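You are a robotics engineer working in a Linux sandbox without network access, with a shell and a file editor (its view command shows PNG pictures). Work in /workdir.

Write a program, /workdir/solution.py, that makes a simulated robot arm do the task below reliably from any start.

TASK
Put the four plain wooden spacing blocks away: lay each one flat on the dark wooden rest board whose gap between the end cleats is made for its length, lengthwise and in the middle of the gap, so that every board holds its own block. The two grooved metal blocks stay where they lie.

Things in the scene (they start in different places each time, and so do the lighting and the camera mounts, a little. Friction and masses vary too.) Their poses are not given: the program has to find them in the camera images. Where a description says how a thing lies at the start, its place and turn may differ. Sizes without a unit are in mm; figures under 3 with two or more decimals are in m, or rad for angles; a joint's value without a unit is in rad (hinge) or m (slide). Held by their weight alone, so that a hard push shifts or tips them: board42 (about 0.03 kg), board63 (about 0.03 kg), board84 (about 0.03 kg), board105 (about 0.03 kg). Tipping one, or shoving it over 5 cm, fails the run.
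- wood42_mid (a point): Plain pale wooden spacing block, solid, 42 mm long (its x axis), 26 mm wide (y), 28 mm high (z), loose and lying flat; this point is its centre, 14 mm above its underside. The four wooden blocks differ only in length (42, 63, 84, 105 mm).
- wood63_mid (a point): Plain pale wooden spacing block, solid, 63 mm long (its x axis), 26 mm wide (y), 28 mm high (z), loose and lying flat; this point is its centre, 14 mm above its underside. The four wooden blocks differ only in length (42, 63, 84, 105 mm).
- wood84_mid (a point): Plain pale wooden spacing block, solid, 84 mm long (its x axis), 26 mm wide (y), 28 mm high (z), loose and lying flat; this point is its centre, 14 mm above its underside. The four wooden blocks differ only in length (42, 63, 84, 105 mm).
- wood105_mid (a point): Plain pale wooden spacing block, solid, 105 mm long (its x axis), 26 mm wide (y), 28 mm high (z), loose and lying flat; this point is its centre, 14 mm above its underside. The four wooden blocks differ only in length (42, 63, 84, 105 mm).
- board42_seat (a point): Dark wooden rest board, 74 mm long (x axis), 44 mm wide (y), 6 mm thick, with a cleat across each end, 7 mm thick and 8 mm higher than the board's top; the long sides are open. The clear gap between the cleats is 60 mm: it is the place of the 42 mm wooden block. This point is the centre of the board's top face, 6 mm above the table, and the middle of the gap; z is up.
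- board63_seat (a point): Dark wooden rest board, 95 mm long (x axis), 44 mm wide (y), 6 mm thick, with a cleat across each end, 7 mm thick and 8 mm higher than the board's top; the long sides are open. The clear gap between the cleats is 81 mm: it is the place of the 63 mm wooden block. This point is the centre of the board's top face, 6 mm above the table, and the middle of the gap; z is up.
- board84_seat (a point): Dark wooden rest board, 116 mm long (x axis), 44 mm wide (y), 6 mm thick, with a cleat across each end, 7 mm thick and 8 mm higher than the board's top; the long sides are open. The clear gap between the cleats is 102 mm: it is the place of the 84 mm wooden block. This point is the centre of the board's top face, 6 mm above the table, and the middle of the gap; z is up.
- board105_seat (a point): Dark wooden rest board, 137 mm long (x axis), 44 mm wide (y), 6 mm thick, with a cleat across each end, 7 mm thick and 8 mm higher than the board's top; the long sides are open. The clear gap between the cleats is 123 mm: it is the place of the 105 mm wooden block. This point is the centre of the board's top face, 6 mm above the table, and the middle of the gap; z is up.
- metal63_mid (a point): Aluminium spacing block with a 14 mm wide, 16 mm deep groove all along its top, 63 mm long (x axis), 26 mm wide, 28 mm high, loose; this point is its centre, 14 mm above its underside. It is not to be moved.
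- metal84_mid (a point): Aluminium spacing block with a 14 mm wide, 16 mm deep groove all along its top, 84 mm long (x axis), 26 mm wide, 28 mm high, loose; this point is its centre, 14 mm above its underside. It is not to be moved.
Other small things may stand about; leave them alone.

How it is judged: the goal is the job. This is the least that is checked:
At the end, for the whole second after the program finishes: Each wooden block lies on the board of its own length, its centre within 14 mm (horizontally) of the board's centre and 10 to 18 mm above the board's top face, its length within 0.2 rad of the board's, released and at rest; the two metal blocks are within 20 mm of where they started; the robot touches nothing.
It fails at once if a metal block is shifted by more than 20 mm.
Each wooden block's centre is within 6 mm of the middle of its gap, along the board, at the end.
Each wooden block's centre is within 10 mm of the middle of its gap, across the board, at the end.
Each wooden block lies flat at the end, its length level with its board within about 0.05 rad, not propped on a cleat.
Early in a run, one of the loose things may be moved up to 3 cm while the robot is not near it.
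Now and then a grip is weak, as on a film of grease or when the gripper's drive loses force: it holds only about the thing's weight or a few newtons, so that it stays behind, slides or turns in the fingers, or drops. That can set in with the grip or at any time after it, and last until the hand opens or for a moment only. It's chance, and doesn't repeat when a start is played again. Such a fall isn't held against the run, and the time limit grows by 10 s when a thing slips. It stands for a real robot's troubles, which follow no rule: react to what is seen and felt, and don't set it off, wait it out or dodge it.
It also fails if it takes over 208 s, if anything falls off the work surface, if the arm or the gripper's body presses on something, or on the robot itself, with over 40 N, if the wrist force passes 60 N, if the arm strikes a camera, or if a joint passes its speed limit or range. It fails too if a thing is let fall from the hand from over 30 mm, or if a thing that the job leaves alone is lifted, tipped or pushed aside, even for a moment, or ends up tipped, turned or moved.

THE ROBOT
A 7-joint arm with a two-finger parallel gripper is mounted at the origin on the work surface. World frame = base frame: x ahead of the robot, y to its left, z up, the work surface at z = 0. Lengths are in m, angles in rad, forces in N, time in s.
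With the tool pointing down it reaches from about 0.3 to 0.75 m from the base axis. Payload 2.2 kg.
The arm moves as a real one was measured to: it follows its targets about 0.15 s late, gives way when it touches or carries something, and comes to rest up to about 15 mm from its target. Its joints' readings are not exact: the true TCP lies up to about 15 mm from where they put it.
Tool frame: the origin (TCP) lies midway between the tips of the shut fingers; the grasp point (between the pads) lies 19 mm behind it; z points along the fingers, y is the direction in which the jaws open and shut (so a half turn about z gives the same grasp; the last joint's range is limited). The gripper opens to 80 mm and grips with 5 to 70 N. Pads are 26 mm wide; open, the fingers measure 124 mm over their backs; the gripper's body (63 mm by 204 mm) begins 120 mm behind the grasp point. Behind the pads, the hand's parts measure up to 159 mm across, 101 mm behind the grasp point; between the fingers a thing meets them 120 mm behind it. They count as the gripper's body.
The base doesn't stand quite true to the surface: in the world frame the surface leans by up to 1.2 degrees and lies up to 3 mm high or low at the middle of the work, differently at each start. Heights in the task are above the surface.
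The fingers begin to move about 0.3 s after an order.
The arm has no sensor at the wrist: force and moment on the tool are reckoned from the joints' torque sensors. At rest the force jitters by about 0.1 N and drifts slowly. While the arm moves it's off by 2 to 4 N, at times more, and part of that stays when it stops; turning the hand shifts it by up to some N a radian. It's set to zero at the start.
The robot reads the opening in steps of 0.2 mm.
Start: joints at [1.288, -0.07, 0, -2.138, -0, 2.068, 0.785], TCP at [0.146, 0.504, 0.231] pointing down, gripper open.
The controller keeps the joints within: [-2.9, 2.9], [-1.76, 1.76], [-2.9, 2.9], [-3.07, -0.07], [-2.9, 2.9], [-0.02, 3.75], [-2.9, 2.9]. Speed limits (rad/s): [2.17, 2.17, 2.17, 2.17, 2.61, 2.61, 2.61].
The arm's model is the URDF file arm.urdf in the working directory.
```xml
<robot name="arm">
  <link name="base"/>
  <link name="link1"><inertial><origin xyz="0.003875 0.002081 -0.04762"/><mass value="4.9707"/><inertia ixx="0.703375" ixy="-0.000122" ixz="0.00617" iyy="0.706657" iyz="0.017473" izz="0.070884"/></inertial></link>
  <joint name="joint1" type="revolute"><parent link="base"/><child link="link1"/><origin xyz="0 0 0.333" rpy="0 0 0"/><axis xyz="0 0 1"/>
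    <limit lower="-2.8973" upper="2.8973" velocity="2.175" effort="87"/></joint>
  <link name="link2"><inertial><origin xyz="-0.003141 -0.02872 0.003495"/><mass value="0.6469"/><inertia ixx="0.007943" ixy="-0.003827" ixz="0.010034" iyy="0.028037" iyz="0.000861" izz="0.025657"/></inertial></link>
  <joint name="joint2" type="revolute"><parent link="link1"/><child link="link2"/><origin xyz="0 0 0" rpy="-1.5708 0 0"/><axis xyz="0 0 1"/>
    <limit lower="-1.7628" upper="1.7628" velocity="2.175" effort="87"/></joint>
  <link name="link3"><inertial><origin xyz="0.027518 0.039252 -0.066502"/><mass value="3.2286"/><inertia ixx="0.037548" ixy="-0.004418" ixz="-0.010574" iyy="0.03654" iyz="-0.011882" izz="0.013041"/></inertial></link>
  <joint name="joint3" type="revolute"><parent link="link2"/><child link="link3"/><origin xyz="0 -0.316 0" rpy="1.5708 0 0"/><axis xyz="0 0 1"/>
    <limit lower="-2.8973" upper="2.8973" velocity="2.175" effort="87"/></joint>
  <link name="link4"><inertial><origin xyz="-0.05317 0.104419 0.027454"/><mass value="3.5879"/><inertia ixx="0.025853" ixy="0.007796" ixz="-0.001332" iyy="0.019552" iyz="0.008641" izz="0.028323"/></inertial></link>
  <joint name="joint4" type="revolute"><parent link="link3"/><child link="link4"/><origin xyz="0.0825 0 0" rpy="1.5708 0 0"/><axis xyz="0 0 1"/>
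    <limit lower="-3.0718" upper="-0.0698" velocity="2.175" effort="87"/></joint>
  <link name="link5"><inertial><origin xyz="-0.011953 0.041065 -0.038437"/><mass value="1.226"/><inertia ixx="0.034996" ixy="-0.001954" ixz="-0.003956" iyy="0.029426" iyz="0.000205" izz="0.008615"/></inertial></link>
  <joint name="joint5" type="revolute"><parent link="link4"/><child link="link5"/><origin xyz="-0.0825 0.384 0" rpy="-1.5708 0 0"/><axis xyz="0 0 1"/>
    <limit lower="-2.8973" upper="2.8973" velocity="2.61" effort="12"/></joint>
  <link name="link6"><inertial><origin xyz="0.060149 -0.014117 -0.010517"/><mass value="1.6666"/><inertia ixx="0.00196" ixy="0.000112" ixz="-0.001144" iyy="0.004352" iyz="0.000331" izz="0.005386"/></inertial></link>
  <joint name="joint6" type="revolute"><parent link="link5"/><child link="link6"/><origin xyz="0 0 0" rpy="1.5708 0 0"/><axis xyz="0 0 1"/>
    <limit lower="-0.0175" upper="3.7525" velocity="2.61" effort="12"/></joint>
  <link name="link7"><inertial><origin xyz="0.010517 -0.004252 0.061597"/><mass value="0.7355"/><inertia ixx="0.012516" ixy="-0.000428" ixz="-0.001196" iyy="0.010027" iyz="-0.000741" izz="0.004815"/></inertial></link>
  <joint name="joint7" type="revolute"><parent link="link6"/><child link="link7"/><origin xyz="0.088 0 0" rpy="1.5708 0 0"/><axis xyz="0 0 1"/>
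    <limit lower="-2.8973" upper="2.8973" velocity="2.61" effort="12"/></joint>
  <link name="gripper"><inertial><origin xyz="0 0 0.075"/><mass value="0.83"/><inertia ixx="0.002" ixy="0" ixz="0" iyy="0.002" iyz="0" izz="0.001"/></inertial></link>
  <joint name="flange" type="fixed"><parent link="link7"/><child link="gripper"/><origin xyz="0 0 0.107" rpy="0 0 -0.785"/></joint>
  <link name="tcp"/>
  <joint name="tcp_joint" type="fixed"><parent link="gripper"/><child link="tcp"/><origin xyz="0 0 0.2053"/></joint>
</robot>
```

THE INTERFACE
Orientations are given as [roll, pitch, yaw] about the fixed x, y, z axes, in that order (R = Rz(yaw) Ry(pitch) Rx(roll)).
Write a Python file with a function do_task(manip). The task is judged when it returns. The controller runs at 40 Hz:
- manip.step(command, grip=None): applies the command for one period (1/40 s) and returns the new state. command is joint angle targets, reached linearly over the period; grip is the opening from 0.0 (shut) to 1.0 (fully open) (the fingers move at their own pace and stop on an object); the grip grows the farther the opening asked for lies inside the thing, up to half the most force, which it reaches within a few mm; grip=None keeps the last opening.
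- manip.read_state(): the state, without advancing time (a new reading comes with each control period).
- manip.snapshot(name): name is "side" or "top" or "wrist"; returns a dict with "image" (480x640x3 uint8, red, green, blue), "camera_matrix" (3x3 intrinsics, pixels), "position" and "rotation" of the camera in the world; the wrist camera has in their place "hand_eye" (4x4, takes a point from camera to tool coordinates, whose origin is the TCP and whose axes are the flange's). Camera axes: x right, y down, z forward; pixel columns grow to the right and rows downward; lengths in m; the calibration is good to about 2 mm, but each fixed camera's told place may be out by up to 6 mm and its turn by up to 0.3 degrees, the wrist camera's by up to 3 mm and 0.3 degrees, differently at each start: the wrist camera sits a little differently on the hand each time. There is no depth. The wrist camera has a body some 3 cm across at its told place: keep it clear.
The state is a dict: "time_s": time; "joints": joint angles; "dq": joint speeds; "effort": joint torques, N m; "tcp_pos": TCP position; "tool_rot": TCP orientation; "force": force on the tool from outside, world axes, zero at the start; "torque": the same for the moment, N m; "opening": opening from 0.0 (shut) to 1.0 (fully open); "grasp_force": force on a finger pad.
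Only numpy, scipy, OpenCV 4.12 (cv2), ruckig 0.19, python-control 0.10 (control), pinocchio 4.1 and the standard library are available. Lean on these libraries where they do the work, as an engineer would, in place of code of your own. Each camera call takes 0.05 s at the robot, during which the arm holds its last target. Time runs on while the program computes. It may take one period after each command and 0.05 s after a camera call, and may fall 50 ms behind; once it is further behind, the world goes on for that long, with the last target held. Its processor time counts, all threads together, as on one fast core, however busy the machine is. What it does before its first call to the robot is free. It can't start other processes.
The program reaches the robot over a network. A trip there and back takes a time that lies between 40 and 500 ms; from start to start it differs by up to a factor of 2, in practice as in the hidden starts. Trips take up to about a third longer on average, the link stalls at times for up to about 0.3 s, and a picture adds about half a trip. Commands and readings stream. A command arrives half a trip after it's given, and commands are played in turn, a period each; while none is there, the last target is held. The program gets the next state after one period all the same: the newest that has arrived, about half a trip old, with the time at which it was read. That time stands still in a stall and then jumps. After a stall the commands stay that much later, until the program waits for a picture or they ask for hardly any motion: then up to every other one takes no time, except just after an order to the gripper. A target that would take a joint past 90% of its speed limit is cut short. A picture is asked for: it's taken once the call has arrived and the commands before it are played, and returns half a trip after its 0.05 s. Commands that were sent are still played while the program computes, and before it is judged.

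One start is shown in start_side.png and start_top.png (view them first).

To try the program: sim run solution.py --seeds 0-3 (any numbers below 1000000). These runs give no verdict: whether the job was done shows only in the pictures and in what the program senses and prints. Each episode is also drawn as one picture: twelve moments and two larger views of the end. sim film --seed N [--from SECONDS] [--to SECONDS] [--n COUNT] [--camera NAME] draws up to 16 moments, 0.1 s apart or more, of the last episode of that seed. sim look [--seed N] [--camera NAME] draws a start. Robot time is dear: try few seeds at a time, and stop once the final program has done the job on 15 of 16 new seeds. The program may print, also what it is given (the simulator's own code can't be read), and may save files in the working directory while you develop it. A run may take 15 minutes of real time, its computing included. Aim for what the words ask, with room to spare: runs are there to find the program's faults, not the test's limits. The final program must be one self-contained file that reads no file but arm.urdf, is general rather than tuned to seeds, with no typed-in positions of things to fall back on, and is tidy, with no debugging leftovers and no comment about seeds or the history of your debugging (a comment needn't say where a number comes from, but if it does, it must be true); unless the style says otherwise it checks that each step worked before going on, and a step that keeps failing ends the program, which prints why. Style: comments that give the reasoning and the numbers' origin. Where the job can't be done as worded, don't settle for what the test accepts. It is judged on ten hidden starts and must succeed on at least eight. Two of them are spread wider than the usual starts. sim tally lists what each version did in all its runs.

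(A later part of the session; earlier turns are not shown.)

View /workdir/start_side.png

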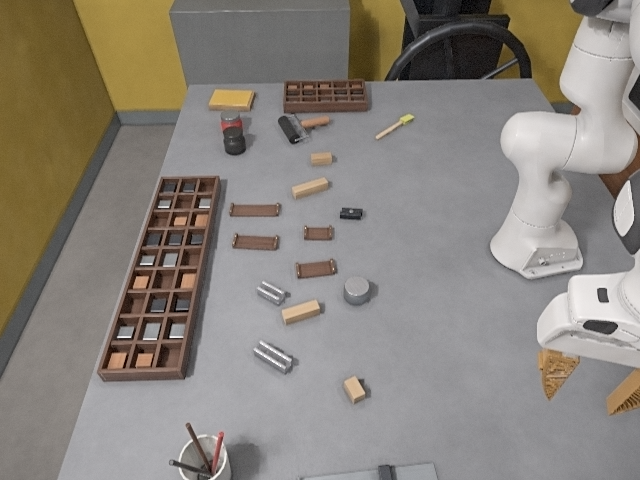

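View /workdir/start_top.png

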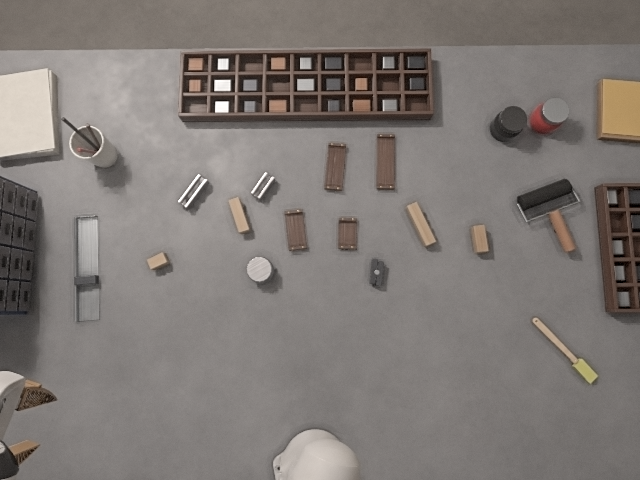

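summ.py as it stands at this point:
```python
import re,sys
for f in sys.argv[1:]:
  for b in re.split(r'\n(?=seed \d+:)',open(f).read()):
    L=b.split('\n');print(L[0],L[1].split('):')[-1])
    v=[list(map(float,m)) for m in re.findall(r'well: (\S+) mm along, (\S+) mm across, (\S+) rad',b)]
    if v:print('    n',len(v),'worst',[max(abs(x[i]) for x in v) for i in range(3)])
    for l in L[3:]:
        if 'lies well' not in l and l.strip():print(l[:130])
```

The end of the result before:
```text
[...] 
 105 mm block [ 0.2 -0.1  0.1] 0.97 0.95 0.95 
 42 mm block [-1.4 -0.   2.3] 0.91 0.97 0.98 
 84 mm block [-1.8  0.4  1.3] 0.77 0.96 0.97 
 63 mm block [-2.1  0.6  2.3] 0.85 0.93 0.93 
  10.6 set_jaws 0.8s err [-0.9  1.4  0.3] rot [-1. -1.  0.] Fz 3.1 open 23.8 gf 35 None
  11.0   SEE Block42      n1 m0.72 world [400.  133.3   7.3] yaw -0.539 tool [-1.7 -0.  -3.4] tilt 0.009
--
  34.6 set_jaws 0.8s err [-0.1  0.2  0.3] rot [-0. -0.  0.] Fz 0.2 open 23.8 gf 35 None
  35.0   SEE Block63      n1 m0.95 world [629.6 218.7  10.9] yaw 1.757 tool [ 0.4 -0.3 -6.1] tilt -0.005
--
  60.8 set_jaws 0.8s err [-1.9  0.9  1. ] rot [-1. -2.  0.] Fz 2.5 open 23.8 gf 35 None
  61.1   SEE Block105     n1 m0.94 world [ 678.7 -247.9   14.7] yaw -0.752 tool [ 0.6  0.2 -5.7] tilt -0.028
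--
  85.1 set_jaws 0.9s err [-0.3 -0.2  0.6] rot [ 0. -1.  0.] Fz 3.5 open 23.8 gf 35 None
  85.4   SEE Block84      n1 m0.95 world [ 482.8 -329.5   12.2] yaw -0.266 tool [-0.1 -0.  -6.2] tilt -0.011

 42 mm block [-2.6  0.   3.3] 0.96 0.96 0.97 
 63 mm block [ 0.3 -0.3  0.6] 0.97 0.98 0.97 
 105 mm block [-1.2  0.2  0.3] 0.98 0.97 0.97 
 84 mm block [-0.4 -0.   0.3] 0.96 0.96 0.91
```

```bash
cd /workdir; md5sum solution.py; sim run solution.py --seeds 4000-4007 > d/f1.txt; python3 summ.py d/f1.txt
```

```text
25cfa7a002d05c59269dffecfe68a254  solution.py
seed 4000: ran (126.53 s, 1.69 s of it while the program computed)  {'wrist_N': 6.93, 'joint_speed': 0.46}
    n 7 worst [0.6, 1.0, 0.013]
     13.2 s  42 mm block: it slipped out of the fingers
    Done: each block was seen lying in the middle of its own board.
seed 4001: ran (117.68 s, 1.34 s of it while the program computed)  {'wrist_N': 5.9, 'joint_speed': 0.42}
    n 7 worst [1.0, 1.5, 0.008]
     44.9 s  63 mm block: it has shifted in the fingers; allowing for that
    Done: each block was seen lying in the middle of its own board.
seed 4002: ran (121.63 s, 1.21 s of it while the program computed)  {'wrist_N': 5.57, 'joint_speed': 0.45}
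    n 7 worst [1.7, 0.9, 0.007]
    Done: each block was seen lying in the middle of its own board.
seed 4003: ran (121.18 s, 1.32 s of it while the program computed)  {'wrist_N': 4.48, 'joint_speed': 0.42}
    n 7 worst [1.1, 1.0, 0.011]
    Done: each block was seen lying in the middle of its own board.
seed 4004: ran (121.04 s, 1.18 s of it while the program computed)  {'wrist_N': 4.97, 'joint_speed': 0.43}
    n 7 worst [1.5, 1.1, 0.013]
    Done: each block was seen lying in the middle of its own board.
seed 4005: ran (117.9 s, 1.29 s of it while the program computed)  {'wrist_N': 5.95, 'joint_speed': 0.42}
    n 7 worst [0.6, 1.3, 0.013]
    Done: each block was seen lying in the middle of its own board.
seed 4006: ran (117.29 s, 1.22 s of it while the program computed)  {'wrist_N': 5.68, 'joint_speed': 0.43}
    n 7 worst [1.0, 1.1, 0.009]
    Done: each block was seen lying in the middle of its own board.
seed 4007: ran (125.15 s, 1.49 s of it while the program computed)  {'wrist_N': 5.19, 'joint_speed': 0.42}
    n 7 worst [1.2, 0.6, 0.01]
    102.4 s  84 mm block: it has shifted in the fingers; allowing for that
    Done: each block was seen lying in the middle of its own board.
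seed 4000 drawn, picture: /workdir/pics/film_42_4000.png
seed 4001 drawn, picture: /workdir/pics/film_42_4001.png
seed 4002 drawn, picture: /workdir/pics/film_42_4002.png
seed 4003 drawn, picture: /workdir/pics/film_42_4003.png
seed 4004 drawn, picture: /workdir/pics/film_42_4004.png
seed 4005 drawn, picture: /workdir/pics/film_42_4005.png
seed 4006 drawn, picture: /workdir/pics/film_42_4006.png
seed 4007 drawn, picture: /workdir/pics/film_42_4007.png
8 run
```

```bash
cd /workdir; md5sum solution.py; sim run solution.py --seeds 4008-4015 > d/f2.txt; python3 summ.py d/f2.txt
```

```text
25cfa7a002d05c59269dffecfe68a254  solution.py
seed 4008: ran (111.02 s, 1.62 s of it while the program computed)  {'wrist_N': 6.36, 'joint_speed': 0.42}
    n 7 worst [1.8, 1.0, 0.011]
     64.1 s  105 mm block: it has shifted in the fingers; allowing for that
     66.9 s  105 mm block: it has shifted in the fingers; allowing for that
    Done: each block was seen lying in the middle of its own board.
seed 4009: ran (113.93 s, 1.36 s of it while the program computed)  {'wrist_N': 4.95, 'joint_speed': 0.42}
    n 7 worst [1.5, 0.9, 0.019]
    Done: each block was seen lying in the middle of its own board.
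seed 4010: ran (112.61 s, 1.48 s of it while the program computed)  {'wrist_N': 10.82, 'joint_speed': 0.42}
    n 7 worst [1.6, 0.7, 0.007]
     18.5 s  84 mm block: it has shifted in the fingers; allowing for that
    Done: each block was seen lying in the middle of its own board.
seed 4011: ran (114.32 s, 1.31 s of it while the program computed)  {'wrist_N': 6.42, 'joint_speed': 0.46}
    n 7 worst [3.4, 0.8, 0.012]
     95.1 s  105 mm block: it has shifted in the fingers; allowing for that
    Done: each block was seen lying in the middle of its own board.
seed 4012: ran (110.47 s, 1.5 s of it while the program computed)  {'wrist_N': 5.88, 'joint_speed': 0.46}
    n 7 worst [1.1, 0.6, 0.01]
    Done: each block was seen lying in the middle of its own board.
seed 4013: ran (111.54 s, 1.25 s of it while the program computed)  {'wrist_N': 7.41, 'joint_speed': 0.45}
    n 7 worst [0.4, 0.7, 0.013]
    Done: each block was seen lying in the middle of its own board.
seed 4014: ran (107.72 s, 1.43 s of it while the program computed)  {'wrist_N': 7.89, 'joint_speed': 0.46}
    n 7 worst [2.7, 1.2, 0.005]
     88.6 s  105 mm block: it has shifted in the fingers; allowing for that
    Done: each block was seen lying in the middle of its own board.
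seed 4015: ran (136.27 s, 2.0 s of it while the program computed)  {'wrist_N': 6.29, 'joint_speed': 0.44}
    n 7 worst [0.5, 1.4, 0.011]
     68.4 s  84 mm block: it slipped out of the fingers
    Done: each block was seen lying in the middle of its own board.
seed 4008 drawn, picture: /workdir/pics/film_50_4008.png
seed 4009 drawn, picture: /workdir/pics/film_50_4009.png
seed 4010 drawn, picture: /workdir/pics/film_50_4010.png
seed 4011 drawn, picture: /workdir/pics/film_50_4011.png
seed 4012 drawn, picture: /workdir/pics/film_50_4012.png
seed 4013 drawn, picture: /workdir/pics/film_50_4013.png
seed 4014 drawn, picture: /workdir/pics/film_50_4014.png
seed 4015 drawn, picture: /workdir/pics/film_50_4015.png
8 run
```

```bash
cd /workdir; python3 - <<'E'
import cv2,numpy as np,glob
for n,a in enumerate((4000,4008)):
    I=[]
    for s in range(a,a+8):
        im=cv2.resize(cv2.imread(glob.glob(f'pics/film_*_{s}.png')[0])[675:],None,fx=.82,fy=.82,interpolation=cv2.INTER_AREA);cv2.putText(im,str(s),(5,40),0,.7,(0,255,255));I.append(im)
    cv2.imwrite(f'e{n}.png',np.vstack([np.hstack(I[k:k+2]) for k in (0,2,4,6)]))
E
a=$(sim film --seed 4015 --from 65 --to 71 --n 8 --camera wrist | grep -o '/workdir.*png'); cp $a s1.png; a=$(sim film --seed 4000 --from 11 --to 15 --n 8 --camera wrist | grep -o '/workdir.*png'); cp $a s2.png; python3 -c "
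import cv2,numpy as np;cv2.imwrite('z.png',np.vstack([cv2.imread('s1.png'),cv2.imread('s2.png')]))"; sim tally; grep -n -i "seed\|debug" solution.py; md5sum solution.py
```

View /workdir/e0.png

View /workdir/e1.png

View /workdir/z.png

```text
version 1, probe0.py: 2 runs, on seeds 1-2; peak wrist force 0 N, highest fall 0 mm, largest shift of a thing to be left alone 0 mm
version 2, probe1.py: 1 runs, on seeds 1; peak wrist force 2 N, highest fall 0 mm, largest shift of a thing to be left alone 0 mm
version 3, dbg.py: 11 runs, on seeds 1,7,9,11,36,42,53,63,2000,3004; peak wrist force 11 N, highest fall 0 mm, largest shift of a thing to be left alone 0 mm
version 4, dbg2.py: 2 runs, on seeds 2,53; peak wrist force 14 N, highest fall 4 mm, largest shift of a thing to be left alone 0 mm
version 5, solution.py: 4 runs, on seeds 1000-1003; peak wrist force 7 N, highest fall 0 mm, largest shift of a thing to be left alone 0 mm
version 6, solution.py: 6 runs, on seeds 2000-2005; peak wrist force 7 N, highest fall 0 mm, largest shift of a thing to be left alone 0 mm
version 7, dbg3.py: 1 runs, on seeds 2000; peak wrist force 6 N, highest fall 0 mm, largest shift of a thing to be left alone 0 mm
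version 8, solution.py: 6 runs, on seeds 3000-3005; peak wrist force 9 N, highest fall 1 mm, largest shift of a thing to be left alone 0 mm
version 9, dbg4.py: 1 runs, on seeds 3004; peak wrist force 4 N, highest fall 0 mm, largest shift of a thing to be left alone 0 mm
version 10, solution.py as it stands: 16 runs, on seeds 4000-4015; peak wrist force 11 N, highest fall 1 mm, largest shift of a thing to be left alone 0 mm
565:            seed = self.plan * (1 - fade * np.eye(7)[2])
568:            joints = self._inverse(self.from_polar(path(min(then.new_position[0], 1))), seed)
25cfa7a002d05c59269dffecfe68a254  solution.py
```

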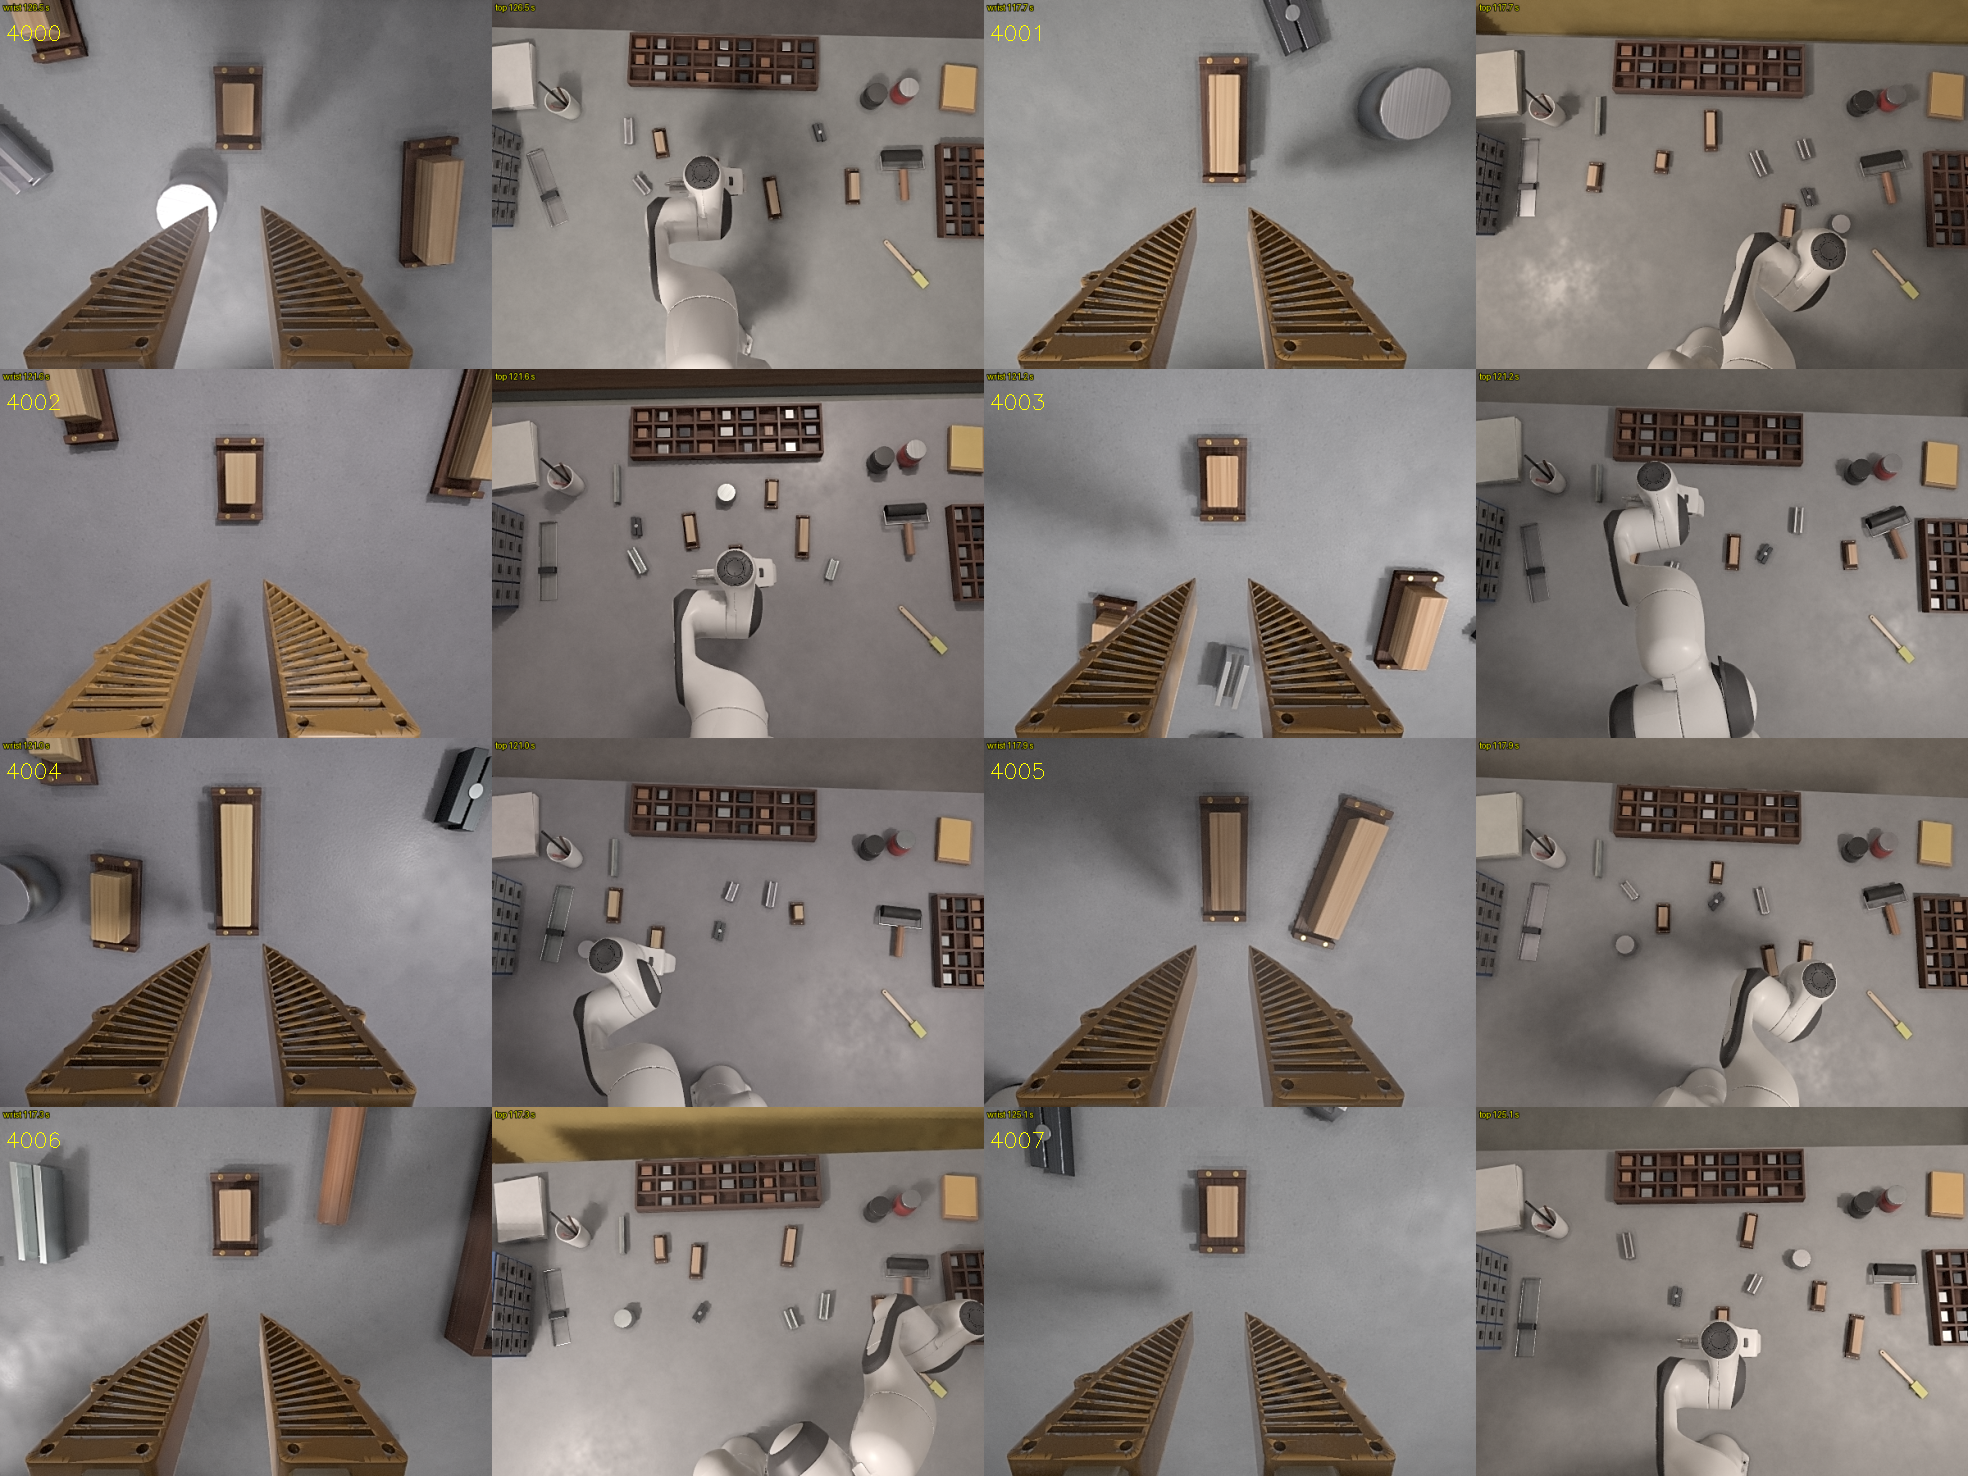

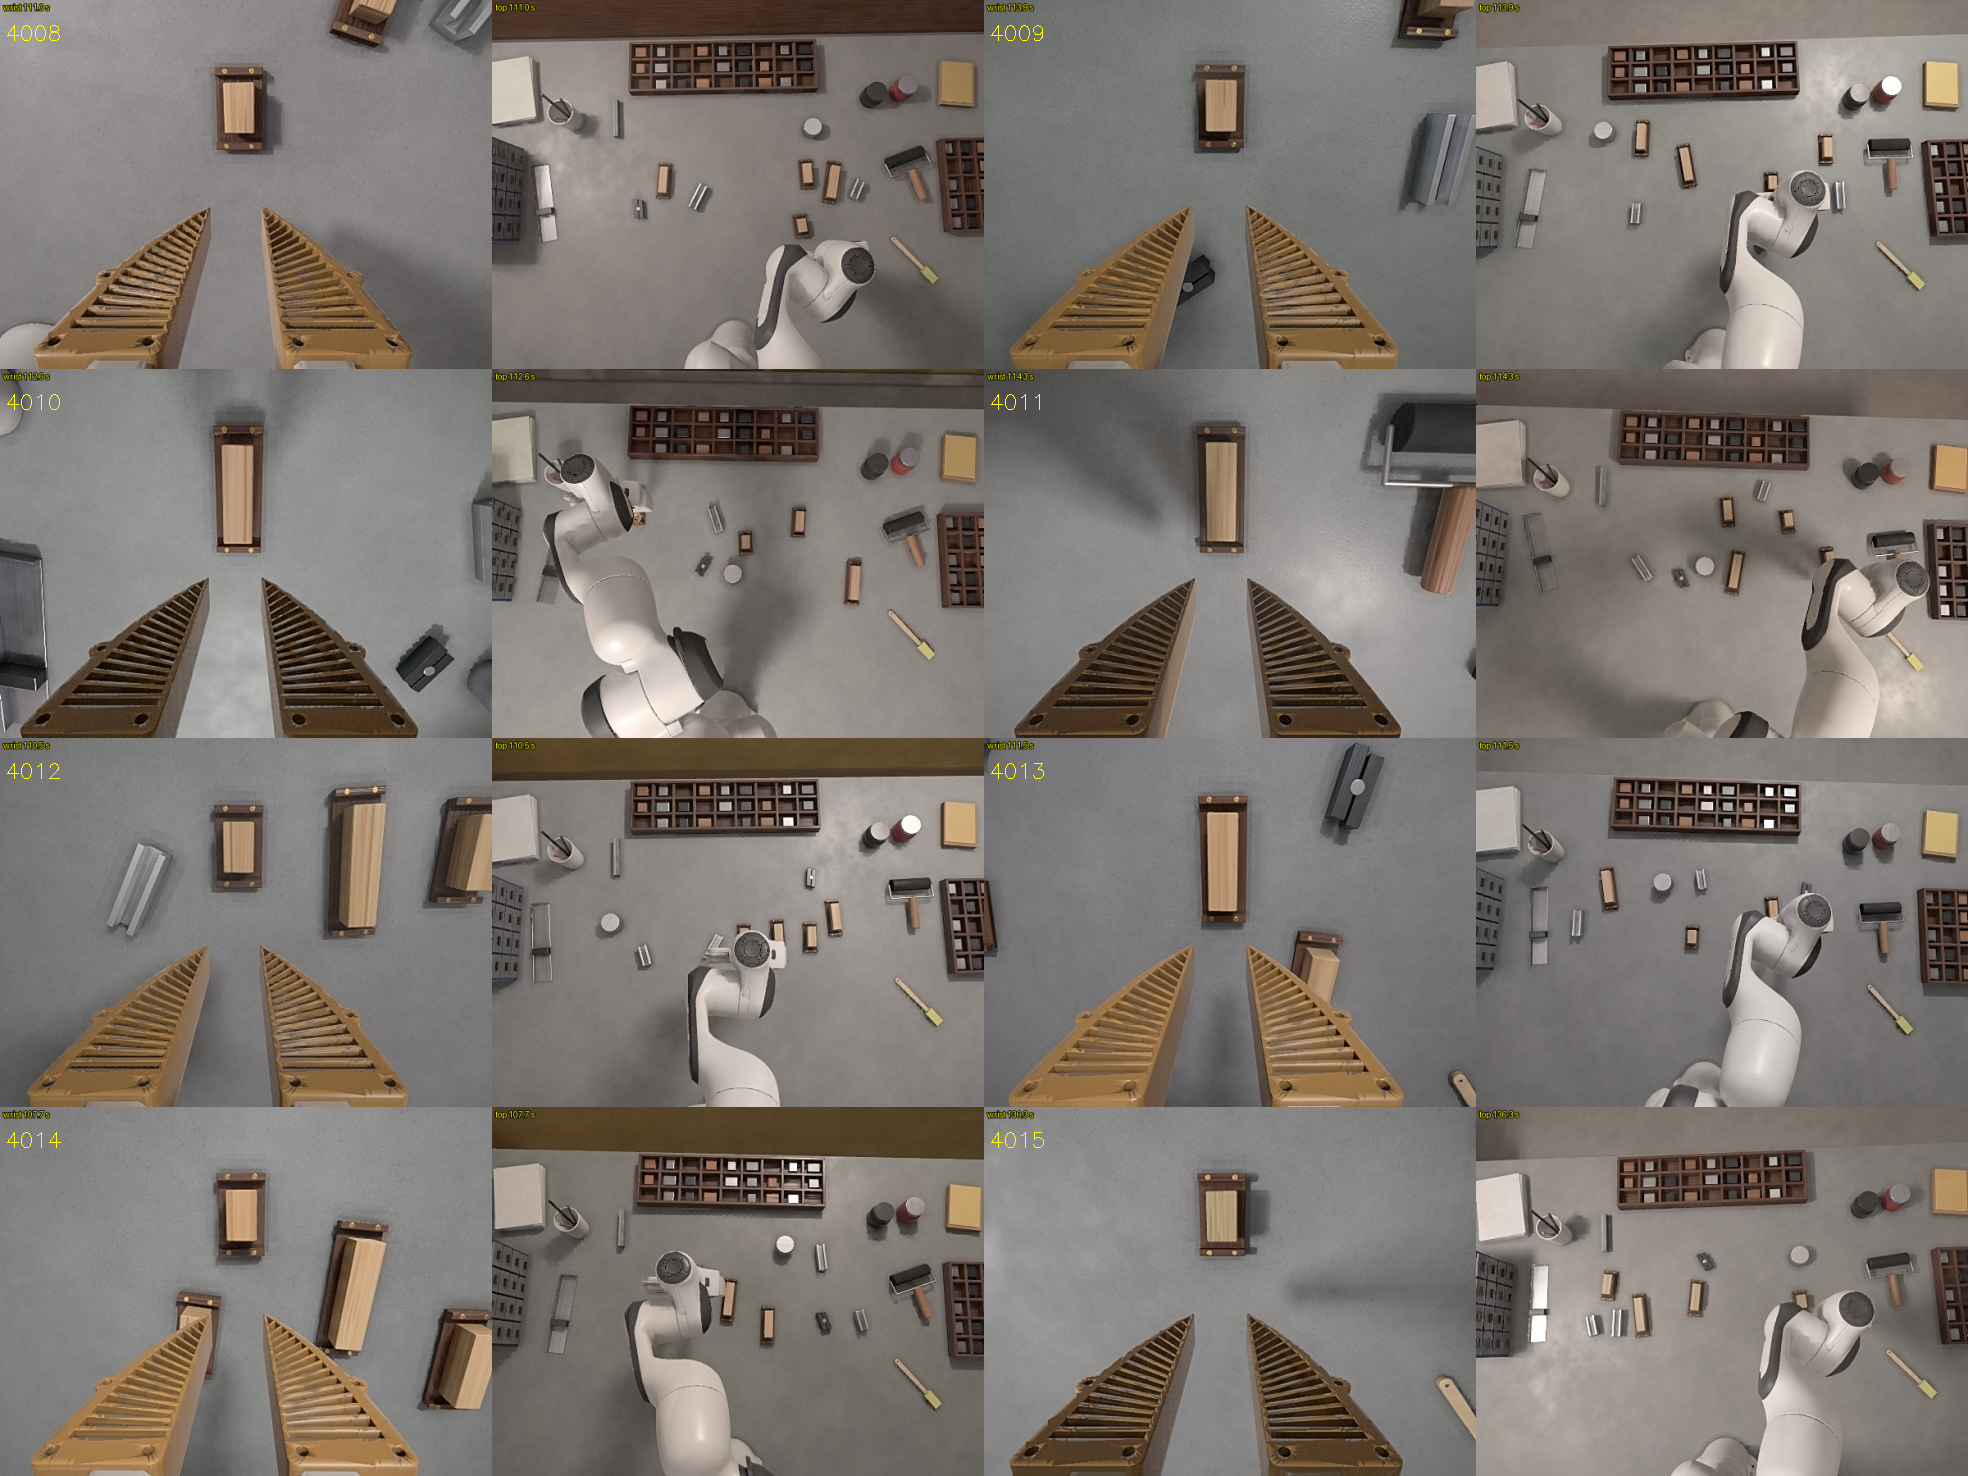

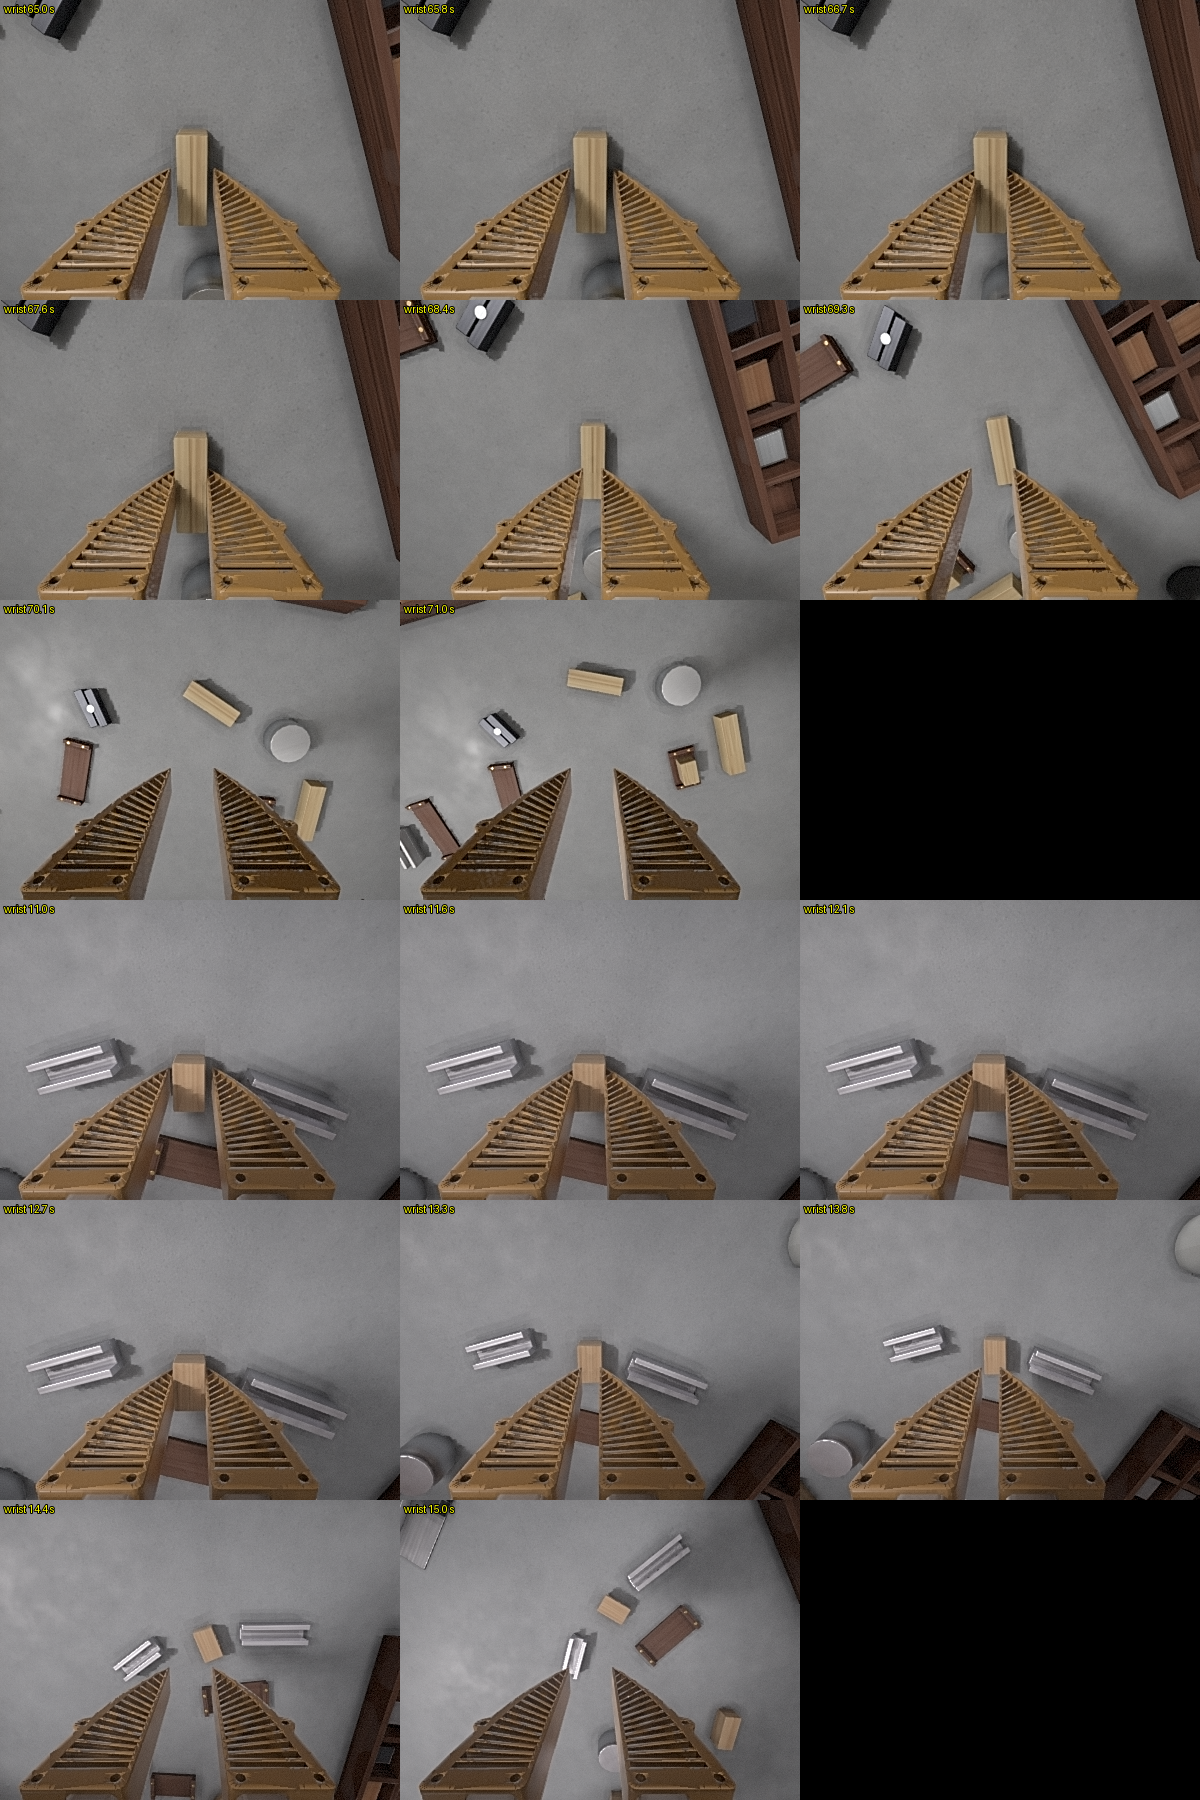

